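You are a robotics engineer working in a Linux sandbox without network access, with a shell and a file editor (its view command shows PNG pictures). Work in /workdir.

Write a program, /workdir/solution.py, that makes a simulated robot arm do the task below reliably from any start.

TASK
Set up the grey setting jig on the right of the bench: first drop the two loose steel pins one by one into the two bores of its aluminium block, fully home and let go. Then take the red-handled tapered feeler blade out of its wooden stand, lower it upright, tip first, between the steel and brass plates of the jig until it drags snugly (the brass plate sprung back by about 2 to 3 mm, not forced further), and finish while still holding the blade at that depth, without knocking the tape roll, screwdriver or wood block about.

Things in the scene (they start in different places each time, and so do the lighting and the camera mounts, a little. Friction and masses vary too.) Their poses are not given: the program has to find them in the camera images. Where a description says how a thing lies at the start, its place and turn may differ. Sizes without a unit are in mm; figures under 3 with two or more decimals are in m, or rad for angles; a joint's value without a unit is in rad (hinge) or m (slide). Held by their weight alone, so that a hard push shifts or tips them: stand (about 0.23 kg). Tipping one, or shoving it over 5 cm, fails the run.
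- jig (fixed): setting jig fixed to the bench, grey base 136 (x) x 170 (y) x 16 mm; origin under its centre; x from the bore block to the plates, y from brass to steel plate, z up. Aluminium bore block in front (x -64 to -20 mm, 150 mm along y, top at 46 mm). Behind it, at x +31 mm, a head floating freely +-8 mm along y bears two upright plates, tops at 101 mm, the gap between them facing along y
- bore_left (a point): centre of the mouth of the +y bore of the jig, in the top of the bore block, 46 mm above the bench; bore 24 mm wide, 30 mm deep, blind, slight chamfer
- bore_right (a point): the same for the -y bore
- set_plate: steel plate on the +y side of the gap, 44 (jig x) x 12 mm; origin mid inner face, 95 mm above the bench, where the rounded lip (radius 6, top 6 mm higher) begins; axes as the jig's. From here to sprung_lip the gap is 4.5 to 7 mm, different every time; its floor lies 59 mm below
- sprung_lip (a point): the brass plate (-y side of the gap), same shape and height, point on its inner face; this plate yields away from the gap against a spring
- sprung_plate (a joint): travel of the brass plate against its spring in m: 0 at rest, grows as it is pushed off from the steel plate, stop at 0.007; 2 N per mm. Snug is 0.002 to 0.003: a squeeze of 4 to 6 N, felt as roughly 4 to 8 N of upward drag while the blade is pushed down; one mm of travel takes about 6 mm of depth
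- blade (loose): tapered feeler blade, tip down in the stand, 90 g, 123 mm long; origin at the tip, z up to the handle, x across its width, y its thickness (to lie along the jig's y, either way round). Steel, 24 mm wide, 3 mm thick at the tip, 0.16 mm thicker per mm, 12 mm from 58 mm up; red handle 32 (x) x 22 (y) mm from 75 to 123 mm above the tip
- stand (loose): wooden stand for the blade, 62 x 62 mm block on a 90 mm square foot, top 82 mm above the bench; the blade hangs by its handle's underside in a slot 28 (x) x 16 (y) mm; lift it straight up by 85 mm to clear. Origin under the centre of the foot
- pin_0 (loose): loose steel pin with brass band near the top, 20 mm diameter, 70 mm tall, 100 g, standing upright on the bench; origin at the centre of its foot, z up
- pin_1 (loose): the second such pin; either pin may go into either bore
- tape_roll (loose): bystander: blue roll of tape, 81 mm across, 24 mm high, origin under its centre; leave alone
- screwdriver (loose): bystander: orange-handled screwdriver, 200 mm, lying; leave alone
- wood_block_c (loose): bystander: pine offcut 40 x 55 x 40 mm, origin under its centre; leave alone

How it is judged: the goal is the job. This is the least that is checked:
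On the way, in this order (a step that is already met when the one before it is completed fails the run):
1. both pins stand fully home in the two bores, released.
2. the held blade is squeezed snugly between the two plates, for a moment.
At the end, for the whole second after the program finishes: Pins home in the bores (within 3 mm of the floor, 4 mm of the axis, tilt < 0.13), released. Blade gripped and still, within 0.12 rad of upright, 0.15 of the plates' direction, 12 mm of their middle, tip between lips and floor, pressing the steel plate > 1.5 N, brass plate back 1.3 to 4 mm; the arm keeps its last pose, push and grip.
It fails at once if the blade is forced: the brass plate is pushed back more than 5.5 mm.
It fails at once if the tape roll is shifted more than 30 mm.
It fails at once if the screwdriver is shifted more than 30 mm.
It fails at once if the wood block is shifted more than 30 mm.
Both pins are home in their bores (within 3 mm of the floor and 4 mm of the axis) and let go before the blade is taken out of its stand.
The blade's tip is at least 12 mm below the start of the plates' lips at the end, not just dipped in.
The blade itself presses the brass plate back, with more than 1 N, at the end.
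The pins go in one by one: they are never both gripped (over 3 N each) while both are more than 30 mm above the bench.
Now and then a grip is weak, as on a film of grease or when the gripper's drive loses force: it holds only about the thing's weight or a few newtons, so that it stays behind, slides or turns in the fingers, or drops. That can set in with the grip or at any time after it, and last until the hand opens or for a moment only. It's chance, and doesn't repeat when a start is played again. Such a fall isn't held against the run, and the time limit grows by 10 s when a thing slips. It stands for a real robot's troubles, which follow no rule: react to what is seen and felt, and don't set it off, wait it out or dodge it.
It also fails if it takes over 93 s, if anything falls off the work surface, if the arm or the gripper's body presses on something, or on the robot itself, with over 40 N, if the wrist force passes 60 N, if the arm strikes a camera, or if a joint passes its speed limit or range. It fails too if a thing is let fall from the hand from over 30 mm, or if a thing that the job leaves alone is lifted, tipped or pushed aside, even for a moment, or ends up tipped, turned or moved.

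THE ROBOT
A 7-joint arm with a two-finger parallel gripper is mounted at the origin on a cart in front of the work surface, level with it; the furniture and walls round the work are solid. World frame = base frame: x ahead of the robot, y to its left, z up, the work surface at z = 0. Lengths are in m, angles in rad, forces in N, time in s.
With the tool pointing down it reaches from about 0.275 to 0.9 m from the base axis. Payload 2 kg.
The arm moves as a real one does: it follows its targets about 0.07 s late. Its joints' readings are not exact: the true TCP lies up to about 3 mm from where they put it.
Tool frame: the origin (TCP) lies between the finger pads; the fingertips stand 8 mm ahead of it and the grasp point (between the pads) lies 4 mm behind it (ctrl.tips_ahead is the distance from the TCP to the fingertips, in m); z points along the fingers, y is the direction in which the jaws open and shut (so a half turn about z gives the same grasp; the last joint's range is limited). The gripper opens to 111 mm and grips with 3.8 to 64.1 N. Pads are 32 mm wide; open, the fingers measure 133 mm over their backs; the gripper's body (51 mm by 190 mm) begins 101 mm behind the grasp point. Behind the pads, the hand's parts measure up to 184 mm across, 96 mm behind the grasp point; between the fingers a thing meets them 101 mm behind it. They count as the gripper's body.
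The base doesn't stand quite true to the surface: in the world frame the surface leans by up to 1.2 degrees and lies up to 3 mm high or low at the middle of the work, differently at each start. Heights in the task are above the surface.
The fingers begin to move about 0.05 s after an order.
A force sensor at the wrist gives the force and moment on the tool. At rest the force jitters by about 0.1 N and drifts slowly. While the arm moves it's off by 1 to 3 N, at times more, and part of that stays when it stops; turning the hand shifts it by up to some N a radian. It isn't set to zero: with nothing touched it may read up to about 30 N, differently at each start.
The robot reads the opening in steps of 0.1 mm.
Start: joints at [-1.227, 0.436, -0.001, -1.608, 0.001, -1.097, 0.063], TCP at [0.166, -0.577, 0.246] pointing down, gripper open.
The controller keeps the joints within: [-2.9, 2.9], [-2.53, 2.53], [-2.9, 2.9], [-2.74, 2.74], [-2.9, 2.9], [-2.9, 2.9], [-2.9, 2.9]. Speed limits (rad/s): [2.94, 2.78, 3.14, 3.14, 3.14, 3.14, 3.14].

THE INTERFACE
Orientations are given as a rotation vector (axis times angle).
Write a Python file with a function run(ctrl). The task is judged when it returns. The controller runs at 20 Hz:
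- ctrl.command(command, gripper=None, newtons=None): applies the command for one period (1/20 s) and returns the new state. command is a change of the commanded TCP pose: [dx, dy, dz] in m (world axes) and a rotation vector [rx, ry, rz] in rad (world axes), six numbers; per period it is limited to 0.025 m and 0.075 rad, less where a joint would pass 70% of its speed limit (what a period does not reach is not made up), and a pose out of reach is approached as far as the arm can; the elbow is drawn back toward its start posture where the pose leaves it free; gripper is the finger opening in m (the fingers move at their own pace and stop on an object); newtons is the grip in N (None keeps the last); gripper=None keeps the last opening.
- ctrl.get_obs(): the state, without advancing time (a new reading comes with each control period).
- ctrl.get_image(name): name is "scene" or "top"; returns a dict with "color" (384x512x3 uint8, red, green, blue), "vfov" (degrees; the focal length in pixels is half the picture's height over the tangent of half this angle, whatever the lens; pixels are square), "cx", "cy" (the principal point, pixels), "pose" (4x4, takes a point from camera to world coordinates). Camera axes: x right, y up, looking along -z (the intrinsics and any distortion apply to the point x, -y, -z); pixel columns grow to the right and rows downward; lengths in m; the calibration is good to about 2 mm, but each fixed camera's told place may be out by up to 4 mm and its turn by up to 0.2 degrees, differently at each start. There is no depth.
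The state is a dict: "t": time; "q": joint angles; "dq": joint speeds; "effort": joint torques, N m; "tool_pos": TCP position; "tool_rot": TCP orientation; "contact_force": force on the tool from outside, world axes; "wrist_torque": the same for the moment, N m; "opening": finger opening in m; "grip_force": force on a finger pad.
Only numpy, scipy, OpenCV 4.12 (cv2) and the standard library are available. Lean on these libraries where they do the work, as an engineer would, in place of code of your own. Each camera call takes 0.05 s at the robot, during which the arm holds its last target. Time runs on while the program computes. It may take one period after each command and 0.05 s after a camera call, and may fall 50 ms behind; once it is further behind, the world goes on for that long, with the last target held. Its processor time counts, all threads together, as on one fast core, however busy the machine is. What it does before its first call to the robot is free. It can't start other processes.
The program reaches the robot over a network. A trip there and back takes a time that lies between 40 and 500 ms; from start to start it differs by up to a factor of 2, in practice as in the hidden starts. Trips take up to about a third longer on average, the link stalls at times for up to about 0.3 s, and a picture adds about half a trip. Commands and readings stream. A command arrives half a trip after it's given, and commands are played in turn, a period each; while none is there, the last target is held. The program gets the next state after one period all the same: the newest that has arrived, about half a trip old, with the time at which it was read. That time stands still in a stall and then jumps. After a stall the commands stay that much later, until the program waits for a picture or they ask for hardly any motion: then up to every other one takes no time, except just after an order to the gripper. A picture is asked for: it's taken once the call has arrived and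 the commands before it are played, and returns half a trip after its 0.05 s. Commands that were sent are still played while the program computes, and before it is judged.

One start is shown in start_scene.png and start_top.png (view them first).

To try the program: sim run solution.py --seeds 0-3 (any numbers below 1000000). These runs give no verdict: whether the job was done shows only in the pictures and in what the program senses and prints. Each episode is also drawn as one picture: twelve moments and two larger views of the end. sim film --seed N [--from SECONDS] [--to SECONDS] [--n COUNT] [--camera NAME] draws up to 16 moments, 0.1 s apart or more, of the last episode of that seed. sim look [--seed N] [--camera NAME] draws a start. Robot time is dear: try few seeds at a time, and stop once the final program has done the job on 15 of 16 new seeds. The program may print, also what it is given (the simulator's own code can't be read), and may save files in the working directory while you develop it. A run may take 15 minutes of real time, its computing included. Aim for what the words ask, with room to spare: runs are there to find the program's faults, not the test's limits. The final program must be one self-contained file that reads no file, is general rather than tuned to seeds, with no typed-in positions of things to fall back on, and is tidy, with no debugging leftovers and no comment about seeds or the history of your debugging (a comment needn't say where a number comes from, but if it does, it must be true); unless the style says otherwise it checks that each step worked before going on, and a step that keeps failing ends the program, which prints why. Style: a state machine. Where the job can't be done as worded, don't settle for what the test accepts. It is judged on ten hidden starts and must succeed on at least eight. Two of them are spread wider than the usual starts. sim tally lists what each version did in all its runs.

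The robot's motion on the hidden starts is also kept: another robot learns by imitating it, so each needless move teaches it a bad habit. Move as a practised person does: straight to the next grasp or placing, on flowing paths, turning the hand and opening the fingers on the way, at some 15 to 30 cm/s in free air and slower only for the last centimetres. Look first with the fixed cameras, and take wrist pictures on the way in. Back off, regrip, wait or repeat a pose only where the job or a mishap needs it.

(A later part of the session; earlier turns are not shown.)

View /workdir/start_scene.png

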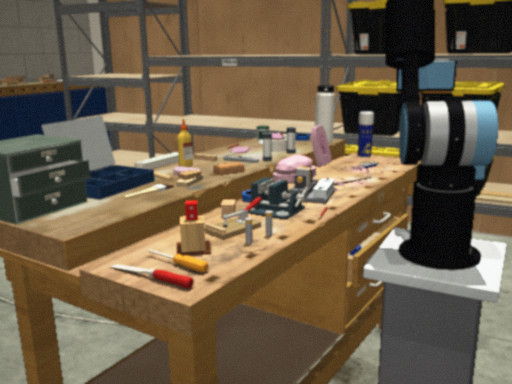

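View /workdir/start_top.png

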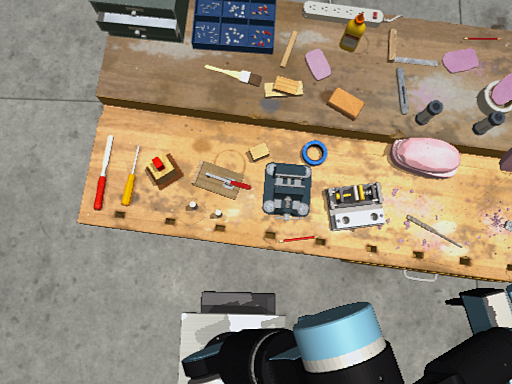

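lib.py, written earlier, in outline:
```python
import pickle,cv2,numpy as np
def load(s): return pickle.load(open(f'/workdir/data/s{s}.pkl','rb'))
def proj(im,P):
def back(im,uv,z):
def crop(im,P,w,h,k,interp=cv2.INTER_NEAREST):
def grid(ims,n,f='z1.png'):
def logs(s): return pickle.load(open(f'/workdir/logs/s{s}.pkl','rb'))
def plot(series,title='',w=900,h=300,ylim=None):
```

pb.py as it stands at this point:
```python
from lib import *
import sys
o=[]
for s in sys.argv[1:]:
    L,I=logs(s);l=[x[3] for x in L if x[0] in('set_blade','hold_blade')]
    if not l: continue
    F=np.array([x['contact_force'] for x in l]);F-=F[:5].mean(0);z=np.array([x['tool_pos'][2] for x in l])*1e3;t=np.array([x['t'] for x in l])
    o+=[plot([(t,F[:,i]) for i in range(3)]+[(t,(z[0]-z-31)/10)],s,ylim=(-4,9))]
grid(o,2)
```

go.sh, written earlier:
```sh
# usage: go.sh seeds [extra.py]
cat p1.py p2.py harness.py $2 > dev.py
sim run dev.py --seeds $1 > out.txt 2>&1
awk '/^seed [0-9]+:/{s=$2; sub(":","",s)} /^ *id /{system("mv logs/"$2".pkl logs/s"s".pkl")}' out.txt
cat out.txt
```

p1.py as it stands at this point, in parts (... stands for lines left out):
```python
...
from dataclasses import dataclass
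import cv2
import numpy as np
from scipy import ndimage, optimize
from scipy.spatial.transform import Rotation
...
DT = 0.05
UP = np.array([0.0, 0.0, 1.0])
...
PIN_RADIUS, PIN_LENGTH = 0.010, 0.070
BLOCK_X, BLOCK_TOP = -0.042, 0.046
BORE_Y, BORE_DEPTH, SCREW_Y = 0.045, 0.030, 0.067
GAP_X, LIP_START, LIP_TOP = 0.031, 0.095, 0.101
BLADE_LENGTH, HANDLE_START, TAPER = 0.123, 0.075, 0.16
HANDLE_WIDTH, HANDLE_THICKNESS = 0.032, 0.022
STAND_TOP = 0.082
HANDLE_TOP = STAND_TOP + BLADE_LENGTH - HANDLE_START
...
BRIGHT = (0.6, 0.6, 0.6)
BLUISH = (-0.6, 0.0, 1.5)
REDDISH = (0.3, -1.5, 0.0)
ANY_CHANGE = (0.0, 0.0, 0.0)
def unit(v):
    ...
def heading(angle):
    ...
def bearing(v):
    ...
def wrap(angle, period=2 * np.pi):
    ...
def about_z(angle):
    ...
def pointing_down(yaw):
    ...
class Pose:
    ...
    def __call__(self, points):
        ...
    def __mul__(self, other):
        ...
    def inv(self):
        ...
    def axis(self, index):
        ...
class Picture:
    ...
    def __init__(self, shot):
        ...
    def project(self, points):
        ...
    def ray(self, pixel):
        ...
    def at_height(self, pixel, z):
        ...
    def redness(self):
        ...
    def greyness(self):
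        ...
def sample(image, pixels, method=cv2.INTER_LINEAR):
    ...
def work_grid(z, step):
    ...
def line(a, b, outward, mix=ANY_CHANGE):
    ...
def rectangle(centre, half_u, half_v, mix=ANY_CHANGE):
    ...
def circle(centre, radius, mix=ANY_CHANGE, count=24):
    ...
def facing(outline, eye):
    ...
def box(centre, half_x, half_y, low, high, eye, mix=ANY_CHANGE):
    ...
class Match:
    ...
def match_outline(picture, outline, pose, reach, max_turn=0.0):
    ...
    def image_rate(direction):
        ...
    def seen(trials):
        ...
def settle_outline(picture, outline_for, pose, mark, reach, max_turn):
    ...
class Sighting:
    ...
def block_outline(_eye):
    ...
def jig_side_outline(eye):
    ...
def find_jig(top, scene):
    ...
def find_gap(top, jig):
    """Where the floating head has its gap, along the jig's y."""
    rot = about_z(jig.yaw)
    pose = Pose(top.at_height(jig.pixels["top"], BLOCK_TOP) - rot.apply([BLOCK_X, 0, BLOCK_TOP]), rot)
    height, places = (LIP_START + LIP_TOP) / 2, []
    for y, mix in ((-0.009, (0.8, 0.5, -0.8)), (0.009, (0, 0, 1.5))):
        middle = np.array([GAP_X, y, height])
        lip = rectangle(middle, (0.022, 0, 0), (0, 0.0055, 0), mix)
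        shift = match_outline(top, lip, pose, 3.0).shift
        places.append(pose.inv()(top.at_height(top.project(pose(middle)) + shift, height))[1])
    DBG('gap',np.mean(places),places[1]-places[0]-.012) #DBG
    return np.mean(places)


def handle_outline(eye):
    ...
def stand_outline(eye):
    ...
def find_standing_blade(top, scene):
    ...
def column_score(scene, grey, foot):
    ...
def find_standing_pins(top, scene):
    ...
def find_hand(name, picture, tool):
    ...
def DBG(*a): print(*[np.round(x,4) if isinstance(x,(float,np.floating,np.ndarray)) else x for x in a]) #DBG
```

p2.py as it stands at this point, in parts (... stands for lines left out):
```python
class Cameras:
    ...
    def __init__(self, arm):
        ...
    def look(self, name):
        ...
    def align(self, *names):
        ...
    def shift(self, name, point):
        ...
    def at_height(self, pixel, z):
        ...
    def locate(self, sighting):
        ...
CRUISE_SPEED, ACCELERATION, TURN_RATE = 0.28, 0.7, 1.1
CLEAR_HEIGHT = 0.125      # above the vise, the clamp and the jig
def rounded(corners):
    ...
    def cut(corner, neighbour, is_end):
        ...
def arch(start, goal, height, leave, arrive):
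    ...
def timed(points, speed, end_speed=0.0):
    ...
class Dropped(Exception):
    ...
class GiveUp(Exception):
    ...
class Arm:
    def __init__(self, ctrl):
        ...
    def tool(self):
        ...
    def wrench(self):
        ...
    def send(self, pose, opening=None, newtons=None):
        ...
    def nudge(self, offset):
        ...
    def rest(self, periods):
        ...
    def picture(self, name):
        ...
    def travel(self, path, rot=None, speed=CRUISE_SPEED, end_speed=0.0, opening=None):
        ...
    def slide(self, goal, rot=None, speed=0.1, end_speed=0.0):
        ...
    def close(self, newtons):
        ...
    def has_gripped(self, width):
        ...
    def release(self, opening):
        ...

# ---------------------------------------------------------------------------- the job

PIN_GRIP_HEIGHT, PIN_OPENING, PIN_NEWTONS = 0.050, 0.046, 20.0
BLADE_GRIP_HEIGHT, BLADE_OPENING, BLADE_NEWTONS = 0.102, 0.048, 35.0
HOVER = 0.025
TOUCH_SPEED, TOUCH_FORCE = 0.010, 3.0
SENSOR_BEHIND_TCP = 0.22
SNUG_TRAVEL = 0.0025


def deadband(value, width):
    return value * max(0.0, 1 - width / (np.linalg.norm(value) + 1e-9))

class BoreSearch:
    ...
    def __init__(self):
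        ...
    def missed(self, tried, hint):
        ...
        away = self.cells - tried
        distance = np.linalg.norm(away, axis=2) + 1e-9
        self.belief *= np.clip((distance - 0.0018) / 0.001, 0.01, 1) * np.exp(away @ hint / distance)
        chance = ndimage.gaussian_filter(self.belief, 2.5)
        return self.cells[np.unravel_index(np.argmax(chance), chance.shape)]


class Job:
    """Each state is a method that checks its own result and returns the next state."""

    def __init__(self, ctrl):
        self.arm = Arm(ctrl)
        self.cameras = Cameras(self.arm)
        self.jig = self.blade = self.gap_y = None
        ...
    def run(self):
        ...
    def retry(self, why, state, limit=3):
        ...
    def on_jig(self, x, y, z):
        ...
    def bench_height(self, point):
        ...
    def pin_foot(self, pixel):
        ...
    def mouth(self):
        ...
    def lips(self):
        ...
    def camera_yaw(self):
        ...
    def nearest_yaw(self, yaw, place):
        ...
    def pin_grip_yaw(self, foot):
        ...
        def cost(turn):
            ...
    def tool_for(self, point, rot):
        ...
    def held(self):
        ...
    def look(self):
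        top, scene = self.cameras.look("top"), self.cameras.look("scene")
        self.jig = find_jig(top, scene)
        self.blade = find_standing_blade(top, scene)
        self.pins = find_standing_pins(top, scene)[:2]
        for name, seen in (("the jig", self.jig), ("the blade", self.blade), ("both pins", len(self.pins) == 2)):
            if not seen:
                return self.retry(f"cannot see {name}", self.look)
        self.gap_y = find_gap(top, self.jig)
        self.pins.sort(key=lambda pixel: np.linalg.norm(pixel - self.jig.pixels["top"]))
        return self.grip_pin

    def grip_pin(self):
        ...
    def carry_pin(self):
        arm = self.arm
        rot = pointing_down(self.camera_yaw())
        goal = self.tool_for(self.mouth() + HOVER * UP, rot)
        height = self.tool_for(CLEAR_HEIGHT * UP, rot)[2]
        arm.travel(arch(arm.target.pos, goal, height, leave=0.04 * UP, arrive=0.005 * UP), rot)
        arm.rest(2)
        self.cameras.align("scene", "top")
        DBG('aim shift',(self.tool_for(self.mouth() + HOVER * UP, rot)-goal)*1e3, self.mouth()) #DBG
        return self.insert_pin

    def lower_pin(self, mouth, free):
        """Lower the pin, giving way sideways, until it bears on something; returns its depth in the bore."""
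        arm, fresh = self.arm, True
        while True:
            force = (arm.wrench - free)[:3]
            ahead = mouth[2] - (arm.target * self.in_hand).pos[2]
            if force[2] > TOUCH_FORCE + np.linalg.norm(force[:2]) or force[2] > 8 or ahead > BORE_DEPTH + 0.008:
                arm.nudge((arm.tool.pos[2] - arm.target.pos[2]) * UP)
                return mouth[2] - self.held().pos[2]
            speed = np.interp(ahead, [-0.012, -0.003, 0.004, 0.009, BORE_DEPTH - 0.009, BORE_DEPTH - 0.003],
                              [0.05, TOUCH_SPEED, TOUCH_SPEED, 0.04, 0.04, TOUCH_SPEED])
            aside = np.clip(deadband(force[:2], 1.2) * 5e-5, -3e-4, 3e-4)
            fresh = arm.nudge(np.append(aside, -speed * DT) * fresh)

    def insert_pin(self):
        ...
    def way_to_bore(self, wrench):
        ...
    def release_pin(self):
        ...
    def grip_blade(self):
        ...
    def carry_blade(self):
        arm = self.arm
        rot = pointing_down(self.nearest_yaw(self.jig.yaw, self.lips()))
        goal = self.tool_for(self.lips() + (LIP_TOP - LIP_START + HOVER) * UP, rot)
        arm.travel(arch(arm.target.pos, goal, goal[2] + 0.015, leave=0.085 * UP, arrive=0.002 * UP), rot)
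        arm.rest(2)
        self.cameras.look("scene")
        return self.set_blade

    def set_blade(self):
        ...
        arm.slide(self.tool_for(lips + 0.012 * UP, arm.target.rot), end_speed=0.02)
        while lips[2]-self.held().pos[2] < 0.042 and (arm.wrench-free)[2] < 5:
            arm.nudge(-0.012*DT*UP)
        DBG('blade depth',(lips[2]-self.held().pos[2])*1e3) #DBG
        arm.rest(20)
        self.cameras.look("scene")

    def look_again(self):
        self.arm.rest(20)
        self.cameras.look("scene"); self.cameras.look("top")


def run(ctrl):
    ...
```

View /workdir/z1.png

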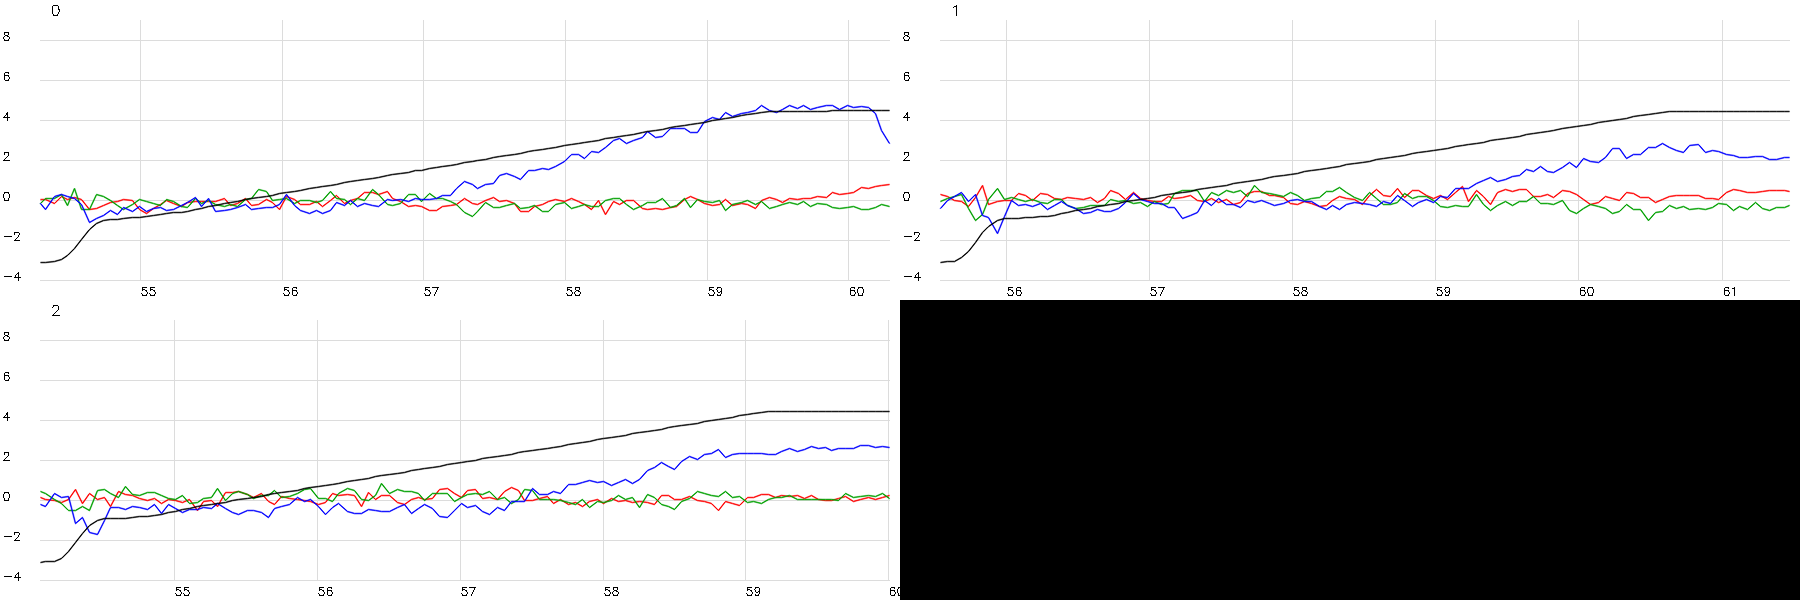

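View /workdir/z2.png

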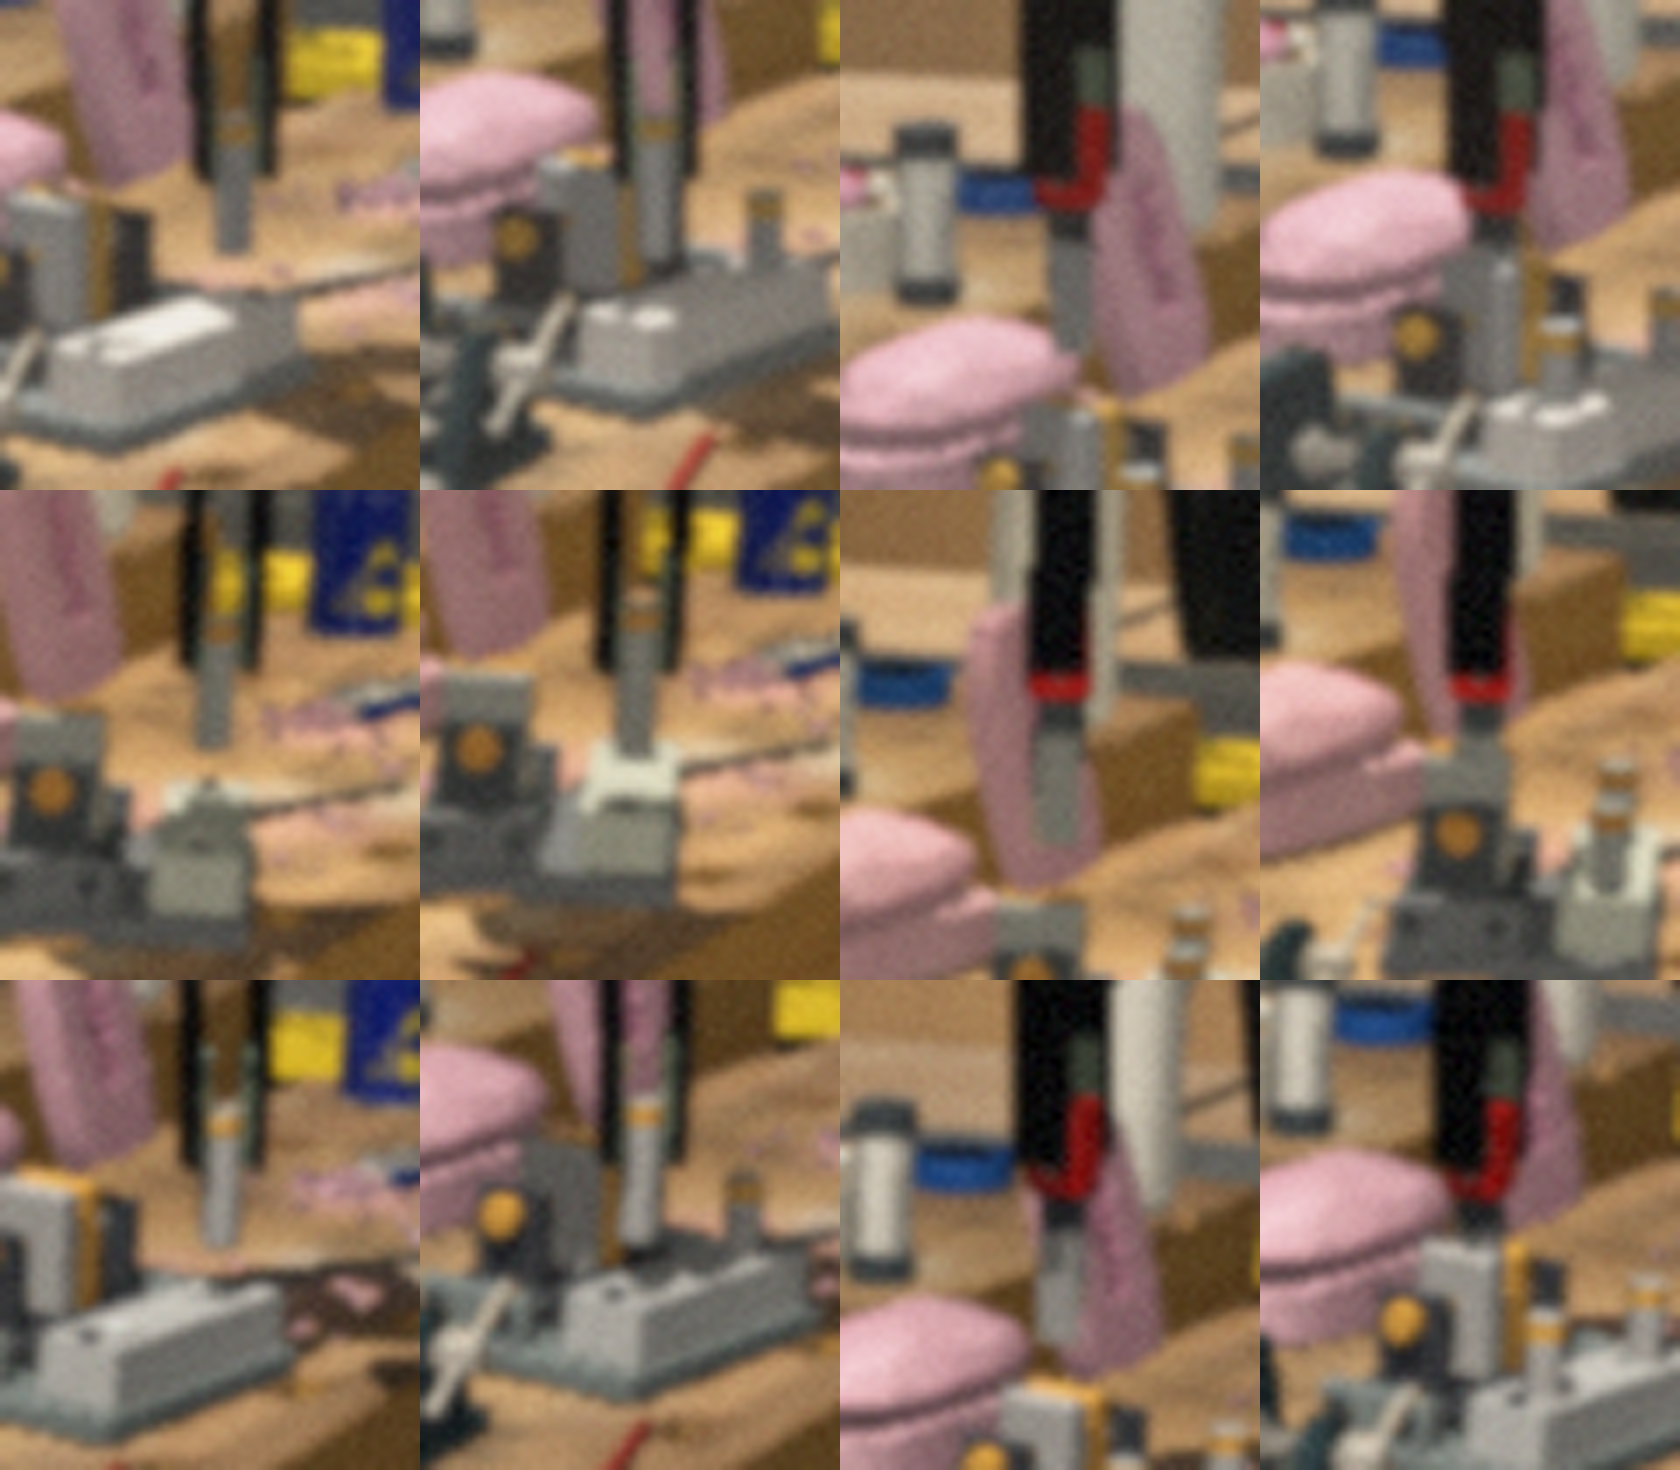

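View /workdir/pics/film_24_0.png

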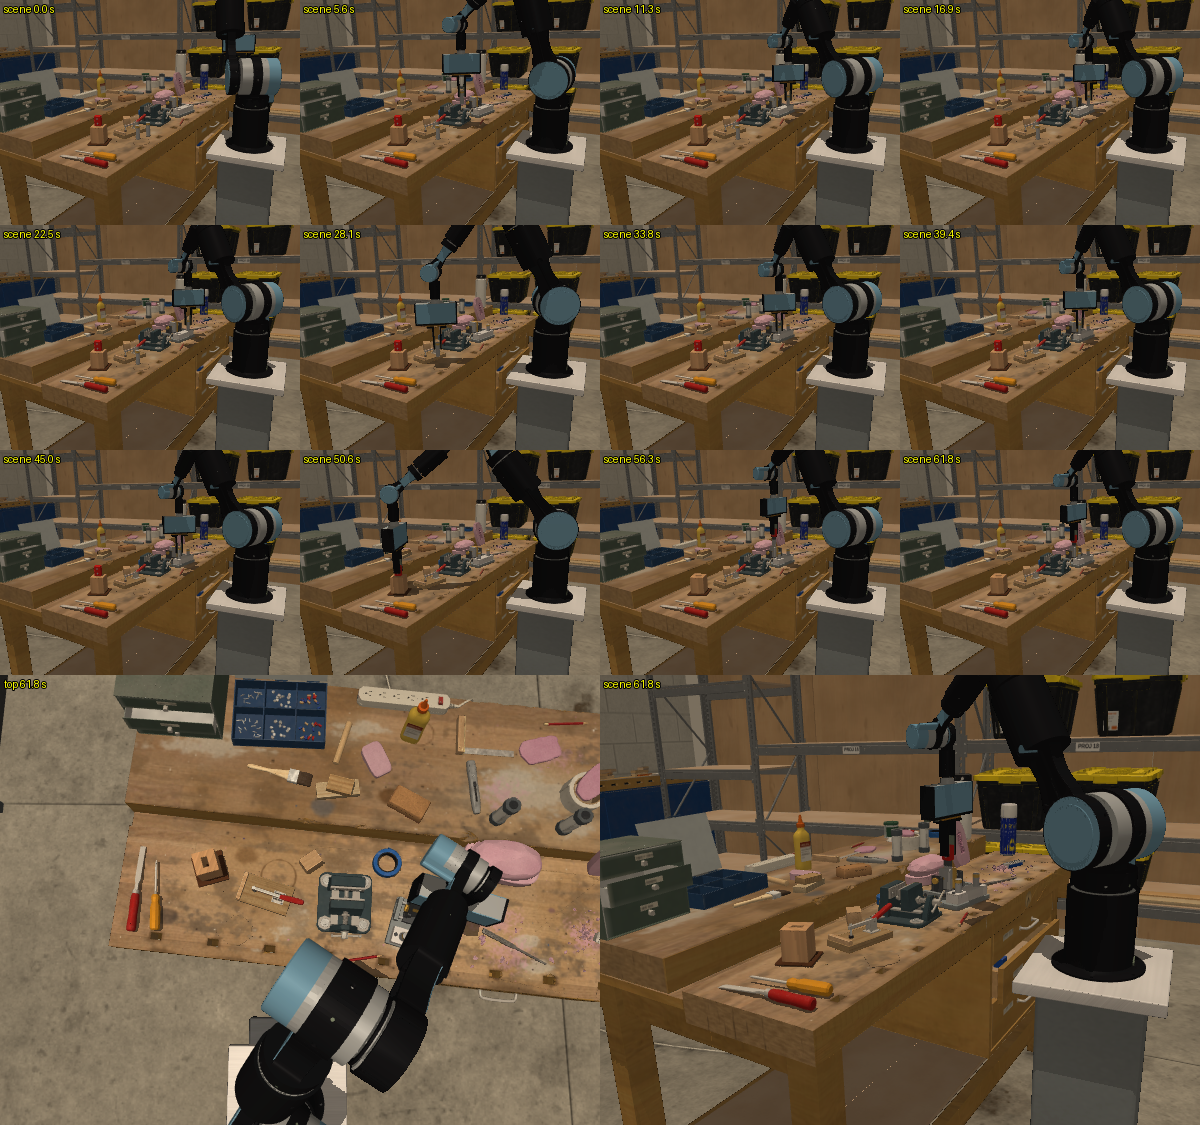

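```bash
cd /workdir; cat > trav.py <<'E'

_J=Job
class Job(_J):
    def look(self):
        _J.look(self); self.empty_bores=[-BORE_Y]; return self.grip_pin
    def set_blade(self):
        arm=self.arm; lips=self.lips(); free=arm.rest(4)
        arm.slide(self.tool_for(lips + 0.012 * UP, arm.target.rot), end_speed=0.02)
        for d in (6,18,30,42):
            while lips[2]-(arm.target*self.in_hand).pos[2] < d*1e-3: arm.nudge(-0.01*DT*UP)
            arm.rest(2);w=arm.rest(3)-free
            DBG('at',(lips[2]-self.held().pos[2])*1e3,w[:3]); REC.state='d%d'%d
            for i in range(6): self.cameras.look('scene')
        while lips[2]-self.held().pos[2] > 0.0: arm.nudge(0.012*DT*UP)
E
sh go.sh 0 trav.py | tail -12
cat > t3.py <<'E'
from lib import *
import p1
from p1 import *
p1.DBG=lambda *a:0
L,I=logs(0)
top,sc=Picture(I[0][2]),Picture(I[1][2]);j=find_jig(top,sc)
J=Pose(top.at_height(j.pixels['top'],BLOCK_TOP)-about_z(j.yaw).apply([BLOCK_X,0,BLOCK_TOP]),about_z(j.yaw));sh=j.pixels['scene']-sc.project(J([BLOCK_X,0,BLOCK_TOP]))
y,z=np.meshgrid(np.arange(.07,-.05,-.0002),np.arange(.125,.04,-.0002));P=np.dstack([0*y+.009,y,z])
uv=sc.project(J(P.reshape(-1,3)).reshape(P.shape))+sh;o=[]
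for d in (6,18,30,42):
    a=sample(np.mean([x[2]['color'] for x in I if x[0]=='d%d'%d],0).astype('f4'),uv,cv2.INTER_CUBIC);o.append(a.clip(0,255).astype('u1')[...,::-1])
    c=np.maximum(a[...,0]-a[...,2]-15,0)
    m=(y<.003)&(y>-.022)&(z<.085)&(z>.058);k=(y>.04)&(z<.075)&(z>.05)
    print(d,(c*m*y).sum()/(c*m).sum()*1e3)
    y2,z2=np.meshgrid(np.arange(.11,.05,-.0002),np.arange(.09,.04,-.0002));P2=np.dstack([0*y2+.009,y2,z2])
    im=np.mean([x[2]['color'] for x in I if x[0]=='d%d'%d],0).astype('f4')
    u0=sc.project(J([.031,.058,.075]))+sh
    g=np.mgrid[-4:4.01:.2,-4:4.01:.2].T;rr=np.linalg.norm(g,axis=2)<4
    for _ in range(15):
        b=sample(im,u0+g,cv2.INTER_CUBIC);c=np.maximum(b[...,0]-b[...,2]-30,0)*rr;u0=u0+(c[...,None]*g).sum((0,1))/c.sum()
    print('  knob mm',u0[0]/(sc.project(J([.031,.059,.075]))-sc.project(J([.031,.058,.075])))[0],u0)
grid(o,2)
l=[x[3] for x in L if x[0] in('set_blade','d6','d18','d30','d42')]
cv2.imwrite('z2.png',plot([(np.array([-x['tool_pos'][2]*1e3 for x in l])+l[0]['tool_pos'][2]*1e3-31,np.array([x['contact_force'][2] for x in l])-l[0]['contact_force'][2])]))
E
python3 t3.py
```

View /workdir/z1.png

View /workdir/z2.png

```text
    hand top [ 0.21 -1.08] [0.82 0.11 0.75 0.16 0.73 0.03]
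    inhand [ -0.91  -0.5  102.66]
    == carry_blade 16.0417
    == set_blade 19.6667
    at 5.8771 [ 0.02  0.19 -0.08]
    at 17.7479 [-0.04 -0.1   0.68]
    at 29.7419 [-0.1  -0.23  2.39]
    at 40.2587 [-0.24 -0.22  4.47]
    DONE
    id 8b20b5
seed 0 drawn, picture: /workdir/pics/film_25_0.png
1 run
6 -7.280438811255031
  knob mm -1573.0156452793308 [290.173  179.0719]
18 -7.141133795256605
  knob mm -1572.9747728008572 [290.1655 179.1385]
30 -7.320631849848038
  knob mm -1572.1513285370856 [290.0136 179.2067]
42 -8.13959634582166
  knob mm -1570.6688542169863 [289.7401 179.4302]
```

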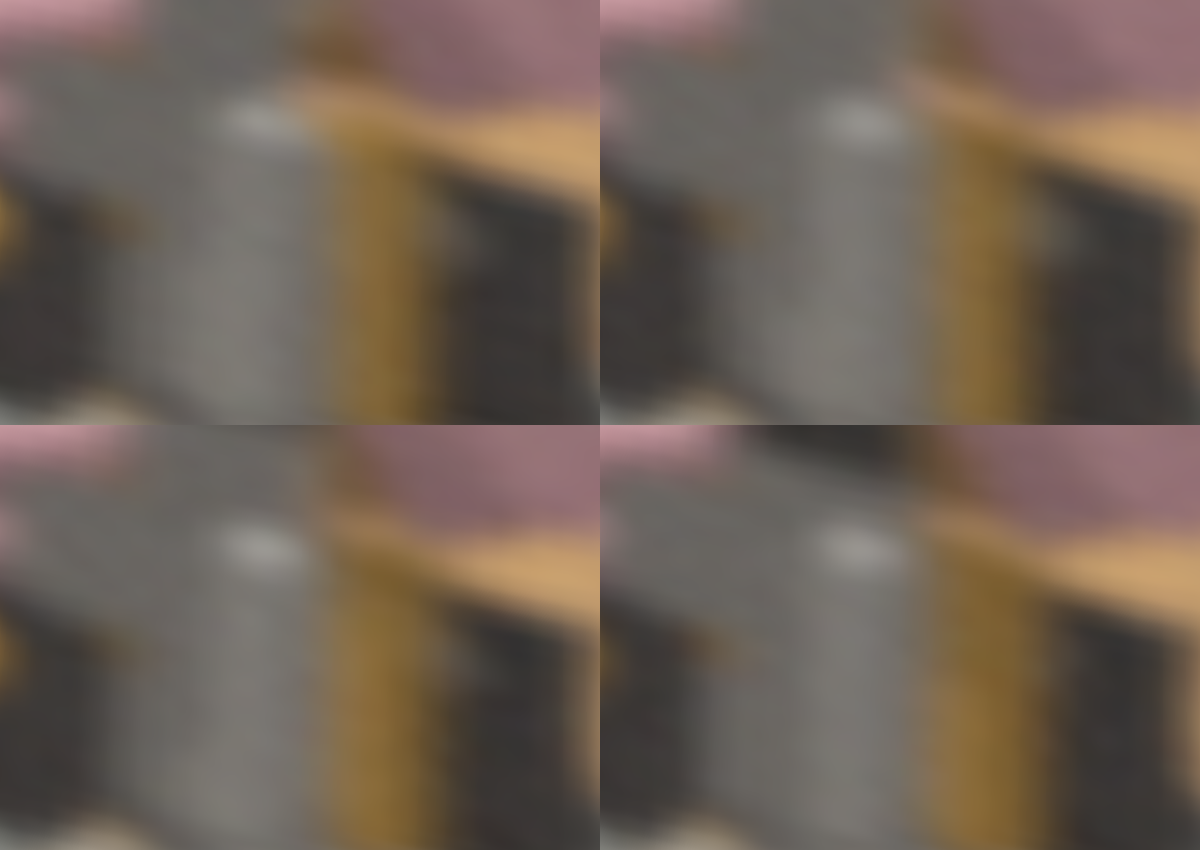

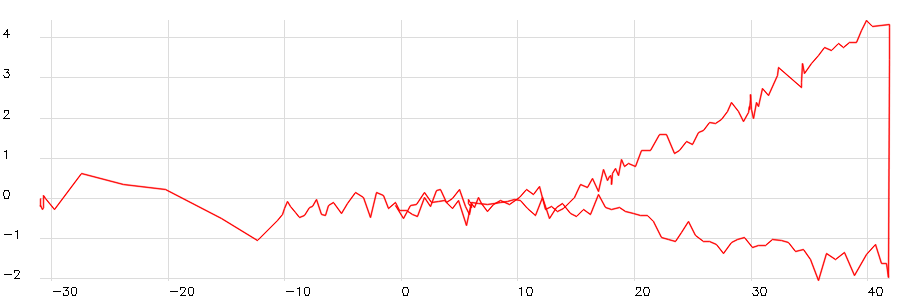

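```bash
cd /workdir; python3 - <<'E'
s=open('p1.py').read()
s=s.replace('''"""Where the floating head has its gap, along the jig's y."""''','''"""Where the floating head has its gap along the jig's y, and roughly how wide it is."""''')
s=s.replace("    return np.mean(places)\n","    return np.mean(places), places[1] - places[0] - 0.0115\n").replace("places[0]-.012","places[0]-.0115")
s=s.replace('''def DBG(''','''

def pin_slide(scene, pin, shift):
    """How far the held pin has slid along its axis, going by the lower edge of its brass band."""
    step, band = 0.001, 0.059
    across, heights = np.meshgrid([-0.003, 0, 0.003], np.arange(-0.005, 0.085, step))
    toward = unit(np.cross(pin.axis(2), np.cross(scene.eye - pin.pos, pin.axis(2))))
    points = (pin.pos + PIN_RADIUS * toward + across[..., None] * np.cross(toward, pin.axis(2))
              + heights[..., None] * pin.axis(2))
    red, _, blue = sample(scene.rgb, scene.project(points) + shift).mean(axis=1).T
    brass = np.clip((red - blue) / (red + blue + 10), -0.1, 0.3)
    places = np.arange(30, len(brass) - 5)
    scores = [brass[i:i + 5].mean() - (brass[i - 5:i].mean() + brass[i - 30:i - 5].max()) / 2 for i in places]
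    DBG('slide',(heights[places[np.argmax(scores)], 0] - band)*1e3,max(scores)) #DBG
    return heights[places[np.argmax(scores)], 0] - band if max(scores) > 0.08 else 0.0


def held_blade_pose(scene, blade, shift):
    """The held blade's pose, allowing for a slide and a turn in the plane of its faces."""
    eye = blade.inv()(scene.eye)
    red = (1.5, -1.5, 0)
    heel = facing(rectangle(HANDLE_START * UP, (HANDLE_WIDTH / 2, 0, 0), (0, HANDLE_THICKNESS / 2, 0), red), eye)
    heel[:, 6:9] = -UP
    parts = [heel, heel, line((-0.012, 0, 0), (0.012, 0, 0), -UP)]
    for side in (1, -1):
        y = -side * np.sign(eye[0] * eye[1])
        parts.append(line((side * 0.012, y * 0.0015, 0), (side * 0.012, y * 0.007, 0.07), (side, 0, 0)))
    outline = np.vstack(parts)
    pivot = Pose(0.1 * UP, Rotation.from_rotvec([np.pi / 2, 0, 0]))
    outline[:, :3] -= pivot.pos
    outline[:, :9] = pivot.rot.inv().apply(outline[:, :9].reshape(-1, 3)).reshape(-1, 9)
    face = blade * pivot
    match = match_outline(scene, outline, face, 10.0, 0.3)
    rate = (scene.project(face(1e-3 * np.eye(3)[:2])) - scene.project(face.pos)).T * 1e3
    slide = np.linalg.solve(rate, match.shift - shift)
    DBG('heldblade',slide*1e3,match.turn,match.seen[:len(heel)].mean(),match.seen[2*len(heel):].mean()) #DBG
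    return face * Pose(np.append(slide, 0), about_z(match.turn)) * pivot.inv()
def DBG(''')
open('p1.py','w').write(s)

s=open('p2.py').read()
s=s.replace("SENSOR_BEHIND_TCP = 0.22","SENSOR_BEHIND_TCP = 0.214")
s=s.replace("self.gap_y = find_gap","self.gap_y, self.gap_width = find_gap")
s=s.replace('''        DBG('aim shift\'''','''        pin_slide(self.cameras.latest["scene"], self.held(), self.cameras.shift("scene", goal))
        DBG('aim shift\'''')
a=s.index("        self.cameras.look(\"scene\")\n        return self.set_blade");b=s.index("    def look_again")
s=s[:a]+'''        held_blade_pose(self.cameras.look("scene"), self.held(), self.cameras.shift("scene", goal))
        return self.set_blade

    def set_blade(self):
        arm = self.arm
        lips = self.lips()
        free = arm.wrench
        ramp = DragRamp(self.gap_width)
        arm.slide(self.tool_for(lips + 0.018 * UP, arm.target.rot), end_speed=0.04)
        fresh = True
        while True:
            force = (arm.wrench - free)[:3]
            depth = lips[2] - self.held().pos[2]
            ahead = lips[2] - (arm.target * self.in_hand).pos[2]
            if fresh and depth > -0.004:
                ramp.add(depth, force[2])
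            left = ramp.onset + SNUG_TRAVEL / TAPER - ahead
            if left < 1e-4 or force[2] > 8:
                break
            speed = np.interp(ahead, [-0.018, -0.008, 0.004], [0.04, 0.018, 0.011])
            fresh = arm.nudge(-min(speed * DT, left) * fresh * UP)
        w = arm.rest(4); w=arm.rest(4) - free
        DBG('blade depth',(lips[2]-self.held().pos[2])*1e3,'onset',ramp.onset*1e3,'guess',ramp.guess*1e3,'k',ramp.slope/1e3,w[:3]) #DBG
        held_blade_pose(self.cameras.look("scene"), self.held(), self.cameras.shift("scene", lips))

'''+s[b:]
s=s.replace('''class Job:''','''class DragRamp:
    """Finds the depth at which the blade begins to spread the plates.

    From there the drag grows in proportion to depth. Its slope depends on friction, but the
    depth past the onset gives the brass plate's travel whatever the friction is.
    """

    def __init__(self, gap_width):
        self.guess = self.onset = (np.clip(gap_width, 0.0045, 0.007) - 0.003) / TAPER
        self.slope = 0.0
        self.onsets, self.slopes = np.meshgrid(np.arange(0.005, 0.029, 0.00025), np.geomspace(50, 700, 40))
        self.prior = ((self.onsets - self.guess) / 0.004) ** 2 + (np.log(self.slopes / 160) / 0.4) ** 2
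        self.count, self.total, self.squares = 0, 0.0, 0.0

    def add(self, depth, drag):
        error = drag - self.slopes * np.maximum(depth - self.onsets, 0)
        self.count, self.total, self.squares = self.count + 1, self.total + error, self.squares + error ** 2
        best = np.argmin((self.squares - self.total ** 2 / self.count) / 0.4 ** 2 + self.prior)
        self.onset, self.slope = self.onsets.flat[best], self.slopes.flat[best]


class Job:''')
s=s.replace("[-0.012, -0.003, 0.004, 0.009, BORE_DEPTH - 0.009, BORE_DEPTH - 0.003]","[-0.012, -0.003, 0.003, 0.008, BORE_DEPTH - 0.009, BORE_DEPTH - 0.002]").replace("0.04, 0.04, TOUCH_SPEED])","0.05, 0.05, 0.7 * TOUCH_SPEED])")
open('p2.py','w').write(s)
E
cat > ev.py <<'E'
from lib import *
import sys
for s in sys.argv[1:]:
    L,I=logs(s);prev=None
    for st,p,g,o in L:
        if st.split('_')[0] in('carry','insert','set','hold') :
            k=round(o['grip_force']/3)
            if prev and prev[0]==st.split('_')[1] and k!=prev[1] or (not prev or prev[0]!=st.split('_')[1]) and o['grip_force']<19: print(s,st,round(o['t'],2),round(o['grip_force'],1),round(o['opening']*1e3,1),o['tool_pos'])
            prev=(st.split('_')[1],k)
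        else: prev=None
E
sh go.sh 3-10 | grep -v -E '^ *(pin|jig|blade 0|hand|==|seed.*drawn)'; python3 ev.py 3 4 5 6 7 8 9 10; python3 pb.py 3 4 5 6 7 8 9 10
```

View /workdir/z1.png

```text
seed 3: ran (33.62 s, 0.38 s of it while the program computed)
  peaks (forces smoothed over 0.04 s; joint_speed as a share of its limit): {'wrist_N': 9.12, 'joint_speed': 0.25}
  printed:
    gap -0.0015 0.0065
    inhand [-5.36 -3.61 55.68]
    slide -3.0 0.1916
    aim shift [0.08 0.38 0.52] [ 0.44 -0.43  0.04]
    depth 28.2787 [  0.47  -1.   -28.28] [ 0.55  0.85 10.31  0.22 -0.07  0.  ]
    inhand [ 0.53  0.18 52.32]
    slide -3.0 0.1989
    aim shift [ 0.25 -0.35 -0.11] [ 0.43 -0.34  0.04]
    depth 27.5303 [ -0.1   -0.62 -27.53] [-0.88  0.86  8.61  0.27  0.22 -0.  ]
    inhand [  0.03  -0.07 103.24]
    heldblade [-3.27  1.37] 0.0125 0.4095 0.3645
    blade depth 35.6017 onset 20.25 guess 22.0411 k 0.158 [ 0.17 -0.48  1.92]
    heldblade [-31.51   1.2 ] 0.1312 0.2493 0.3151
    DONE
    id c46283
seed 4: ran (32.95 s, 0.33 s of it while the program computed)
  peaks (forces smoothed over 0.04 s; joint_speed as a share of its limit): {'wrist_N': 14.77, 'joint_speed': 0.22}
  printed:
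    gap 0.0014 0.0057
    inhand [ 2.39 -5.89 51.53]
    slide -1.0 0.1822
    aim shift [ 1.73 -2.94 -0.51] [ 0.4  -0.42  0.05]
    depth 29.1054 [  0.38  -0.52 -29.11] [ 0.46  1.76 15.51  0.35 -0.05  0.01]
    inhand [-1.5   0.78 51.38]
    slide 1.0 0.1803
    aim shift [-0.18  0.26  0.02] [ 0.43 -0.33  0.05]
    depth 30.643 [ -0.03  -0.36 -30.64] [ 0.02  1.87 15.18  0.52  0.01 -0.01]
    inhand [  0.51   0.3  103.05]
    heldblade [-1.63  2.47] -0.0625 0.4373 0.2819
    blade depth 32.5534 onset 17.0 guess 16.7765 k 0.1476 [ 0.01 -0.62  2.37]
    heldblade [-16.04   3.11] -0.35 0.3592 0.3039
    DONE
    id 540ee1
seed 5: ran (33.06 s, 0.27 s of it while the program computed)
  peaks (forces smoothed over 0.04 s; joint_speed as a share of its limit): {'wrist_N': 14.53, 'joint_speed': 0.25}
  printed:
    gap 0.0017 0.0061
    inhand [ 0.22 -3.3  54.94]
    slide 0.0 0.1783
    aim shift [ 0.32 -1.89  0.39] [ 0.41 -0.44  0.04]
    depth 31.8836 [  0.09  -0.34 -31.88] [ 0.27  0.52 10.3   0.18 -0.07 -0.  ]
    inhand [-1.46  0.5  50.9 ]
    slide 0.0 0.1819
    aim shift [ 0.13 -0.15 -0.05] [ 0.42 -0.35  0.04]
    depth 31.2926 [ -0.04  -0.4  -31.29] [-0.84  1.64 14.39  0.45  0.12  0.01]
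    inhand [ -1.65   1.14 102.12]
    heldblade [-4.47 -2.44] 0.05 0.3897 0.3731
    blade depth 34.1421 onset 18.25 guess 19.5366 k 0.158 [ 0.08 -0.19  2.09]
    heldblade [-32.75  -3.02] 0.0 0.298 0.3743
    DONE
    id 54aa93
seed 6: ran (34.93 s, 0.32 s of it while the program computed)
  peaks (forces smoothed over 0.04 s; joint_speed as a share of its limit): {'wrist_N': 18.91, 'joint_speed': 0.21}
  printed:
    gap 0.0037 0.0061
    inhand [-2.96 -2.22 53.54]
    slide 3.0 0.1876
    aim shift [-1.86  1.65  2.15] [ 0.49 -0.47  0.04]
    depth 33.4808 [  0.28  -0.69 -33.48] [-0.04  0.9   9.04  0.3   0.06 -0.02]
    inhand [ 0.13 -0.27 51.43]
    slide 3.0 0.1857
    aim shift [ 0.48 -0.51 -0.25] [ 0.49 -0.38  0.04]
    depth 33.509 [  0.07  -0.7  -33.51] [-0.63  1.62 13.95  0.39  0.11 -0.  ]
    inhand [ -0.77   0.85 102.85]
    heldblade [-0.05  1.75] -0.0438 0.5639 0.3881
    blade depth 32.5 onset 16.75 guess 19.3351 k 0.1289 [-0.32  0.02  1.88]
    heldblade [-0.39  2.28] -0.05 0.4985 0.3413
    DONE
    id e81441
seed 7: ran (33.44 s, 0.39 s of it while the program computed)
  peaks (forces smoothed over 0.04 s; joint_speed as a share of its limit): {'wrist_N': 12.67, 'joint_speed': 0.21}
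  printed:
    gap -0.0052 0.0058
    inhand [-1.3  -0.78 51.39]
    slide -2.0 0.1727
    aim shift [-1.24  0.61  0.56] [ 0.47 -0.46  0.04]
    depth 29.6982 [  0.23  -0.77 -29.7 ] [-0.11  1.49 13.74  0.4  -0.02 -0.  ]
    inhand [-0.28 -0.19 51.08]
    slide -3.0 0.175
    aim shift [ 0.42 -0.36 -0.28] [ 0.48 -0.38  0.04]
    depth 27.6286 [ -0.32  -0.45 -27.63] [-0.51  1.76 12.61  0.48  0.17  0.01]
    inhand [ -0.25   0.26 102.91]
    heldblade [-1.47  0.88] 0.025 0.391 0.5091
    blade depth 30.5931 onset 15.0 guess 17.2102 k 0.158 [ 0.04 -0.23  2.58]
    heldblade [ 1.72 -0.14] -0.0625 0.3697 0.3388
    DONE
    id 99d4c1
seed 8: ran (33.76 s, 0.37 s of it while the program computed)
  peaks (forces smoothed over 0.04 s; joint_speed as a share of its limit): {'wrist_N': 15.5, 'joint_speed': 0.23}
  printed:
    gap -0.0044 0.0045
    inhand [-2.23 -3.45 54.54]
    slide -1.0 0.1766
    aim shift [0.4  0.76 1.47] [ 0.44 -0.45  0.04]
    depth 28.9891 [  0.42  -0.87 -28.99] [ 0.77  1.29 13.31  0.32 -0.08  0.01]
    inhand [-1.24  0.64 51.68]
    slide 0.0 0.1698
    aim shift [ 0.54 -0.47 -0.41] [ 0.42 -0.36  0.04]
    depth 30.2835 [  0.16  -0.76 -30.28] [-0.05  1.33 15.49  0.46 -0.02 -0.  ]
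    inhand [  0.28   0.12 102.79]
    heldblade [0.87 0.76] -0.0625 0.4531 0.3155
    blade depth 27.2939 onset 11.75 guess 9.6687 k 0.169 [ 0.22 -0.23  2.6 ]
    heldblade [2.88 1.51] -0.125 0.455 0.2909
    DONE
    id aa40a6
seed 9: ran (37.73 s, 0.53 s of it while the program computed)
  peaks (forces smoothed over 0.04 s; joint_speed as a share of its limit): {'wrist_N': 16.18, 'joint_speed': 0.21}
  printed:
    gap 0.0054 0.0066
    inhand [-3.12  3.79 57.7 ]
    slide 2.0 0.2133
    aim shift [ 0.54 -0.14  2.16] [ 0.49 -0.42  0.05]
    depth 3.018 [ 0.77 -1.15 -3.02] [ 0.55  1.81 17.78  0.42  0.02 -0.02]
    rim [-0.18  0.23  4.5 ] [-3.96  2.39]
    depth 3.6429 [ 2.37  0.14 -3.64] [ 1.66  0.22 18.48  0.07 -0.18  0.  ]
    rim [-0.04 -0.33  3.23] [-19.08 -24.22]
    depth 32.6195 [  3.78   2.7  -32.62] [-1.07 -0.89 10.41 -0.22  0.26  0.  ]
    inhand [-0.85 -0.06 51.67]
    slide 1.0 0.2054
    aim shift [ 0.28 -0.49 -0.59] [ 0.47 -0.33  0.04]
    depth 32.3447 [  0.36  -0.68 -32.34] [ 0.52  2.49 12.79  0.56 -0.06 -0.  ]
    inhand [ -0.09  -0.91 102.83]
    heldblade [-1.01  1.93] -0.0125 0.4785 0.4767
    blade depth 39.0721 onset 23.75 guess 22.3459 k 0.158 [-0.29 -0.36  2.57]
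    heldblade [4.44 1.03] -0.1312 0.3621 0.3713
    DONE
    id 4e8cfb
seed 10: ran (33.61 s, 0.4 s of it while the program computed)
  peaks (forces smoothed over 0.04 s; joint_speed as a share of its limit): {'wrist_N': 14.94, 'joint_speed': 0.23}
  printed:
    gap 0.0002 0.0053
    inhand [-0.26 -1.34 53.96]
    slide 2.0 0.1873
    aim shift [ 0.79 -1.31  1.92] [ 0.38 -0.42  0.04]
    depth 31.9881 [  0.22  -0.66 -31.99] [ 0.26  1.47 11.98  0.34 -0.06 -0.01]
    inhand [-1.06  0.99 51.67]
    slide 1.0 0.1953
    aim shift [ 0.34 -0.39 -0.43] [ 0.4  -0.34  0.04]
    depth 31.3782 [  0.11  -0.73 -31.38] [-0.6   1.84 14.9   0.46  0.08 -0.  ]
    inhand [  0.54  -0.84 102.68]
    heldblade [-0.97  2.61] -0.0312 0.452 0.3322
    blade depth 30.1461 onset 14.5 guess 14.1919 k 0.158 [ 0.05 -0.26  2.  ]
    heldblade [-0.07  3.28] -0.0688 0.4357 0.2626
    DONE
    id 03edca
8 run
4 carry_blade 23.43 24.5 22.0 [0.5004 0.343  0.131 ]
4 carry_blade 23.48 20.8 22.0 [0.5006 0.3432 0.1421]
5 carry_blade 24.06 14.8 22.0 [0.6322 0.275  0.2201]
5 carry_blade 24.11 7.9 22.0 [0.6293 0.2626 0.2237]
5 carry_blade 24.16 7.3 22.0 [0.6264 0.2482 0.2271]
5 carry_blade 24.21 35.0 21.8 [0.6239 0.2336 0.2299]
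8 carry_pin 4.49 6.4 19.8 [0.42   0.0373 0.0507]
8 carry_pin 4.54 3.7 19.9 [0.42   0.0374 0.0507]
8 carry_pin 4.69 20.0 19.5 [0.4184 0.0372 0.0542]
10 carry_blade 24.32 27.6 22.0 [0.6058 0.2316 0.1073]
10 carry_blade 24.37 16.9 22.0 [0.6054 0.2314 0.1085]
10 carry_blade 24.42 15.9 22.0 [0.6049 0.2309 0.1115]
```

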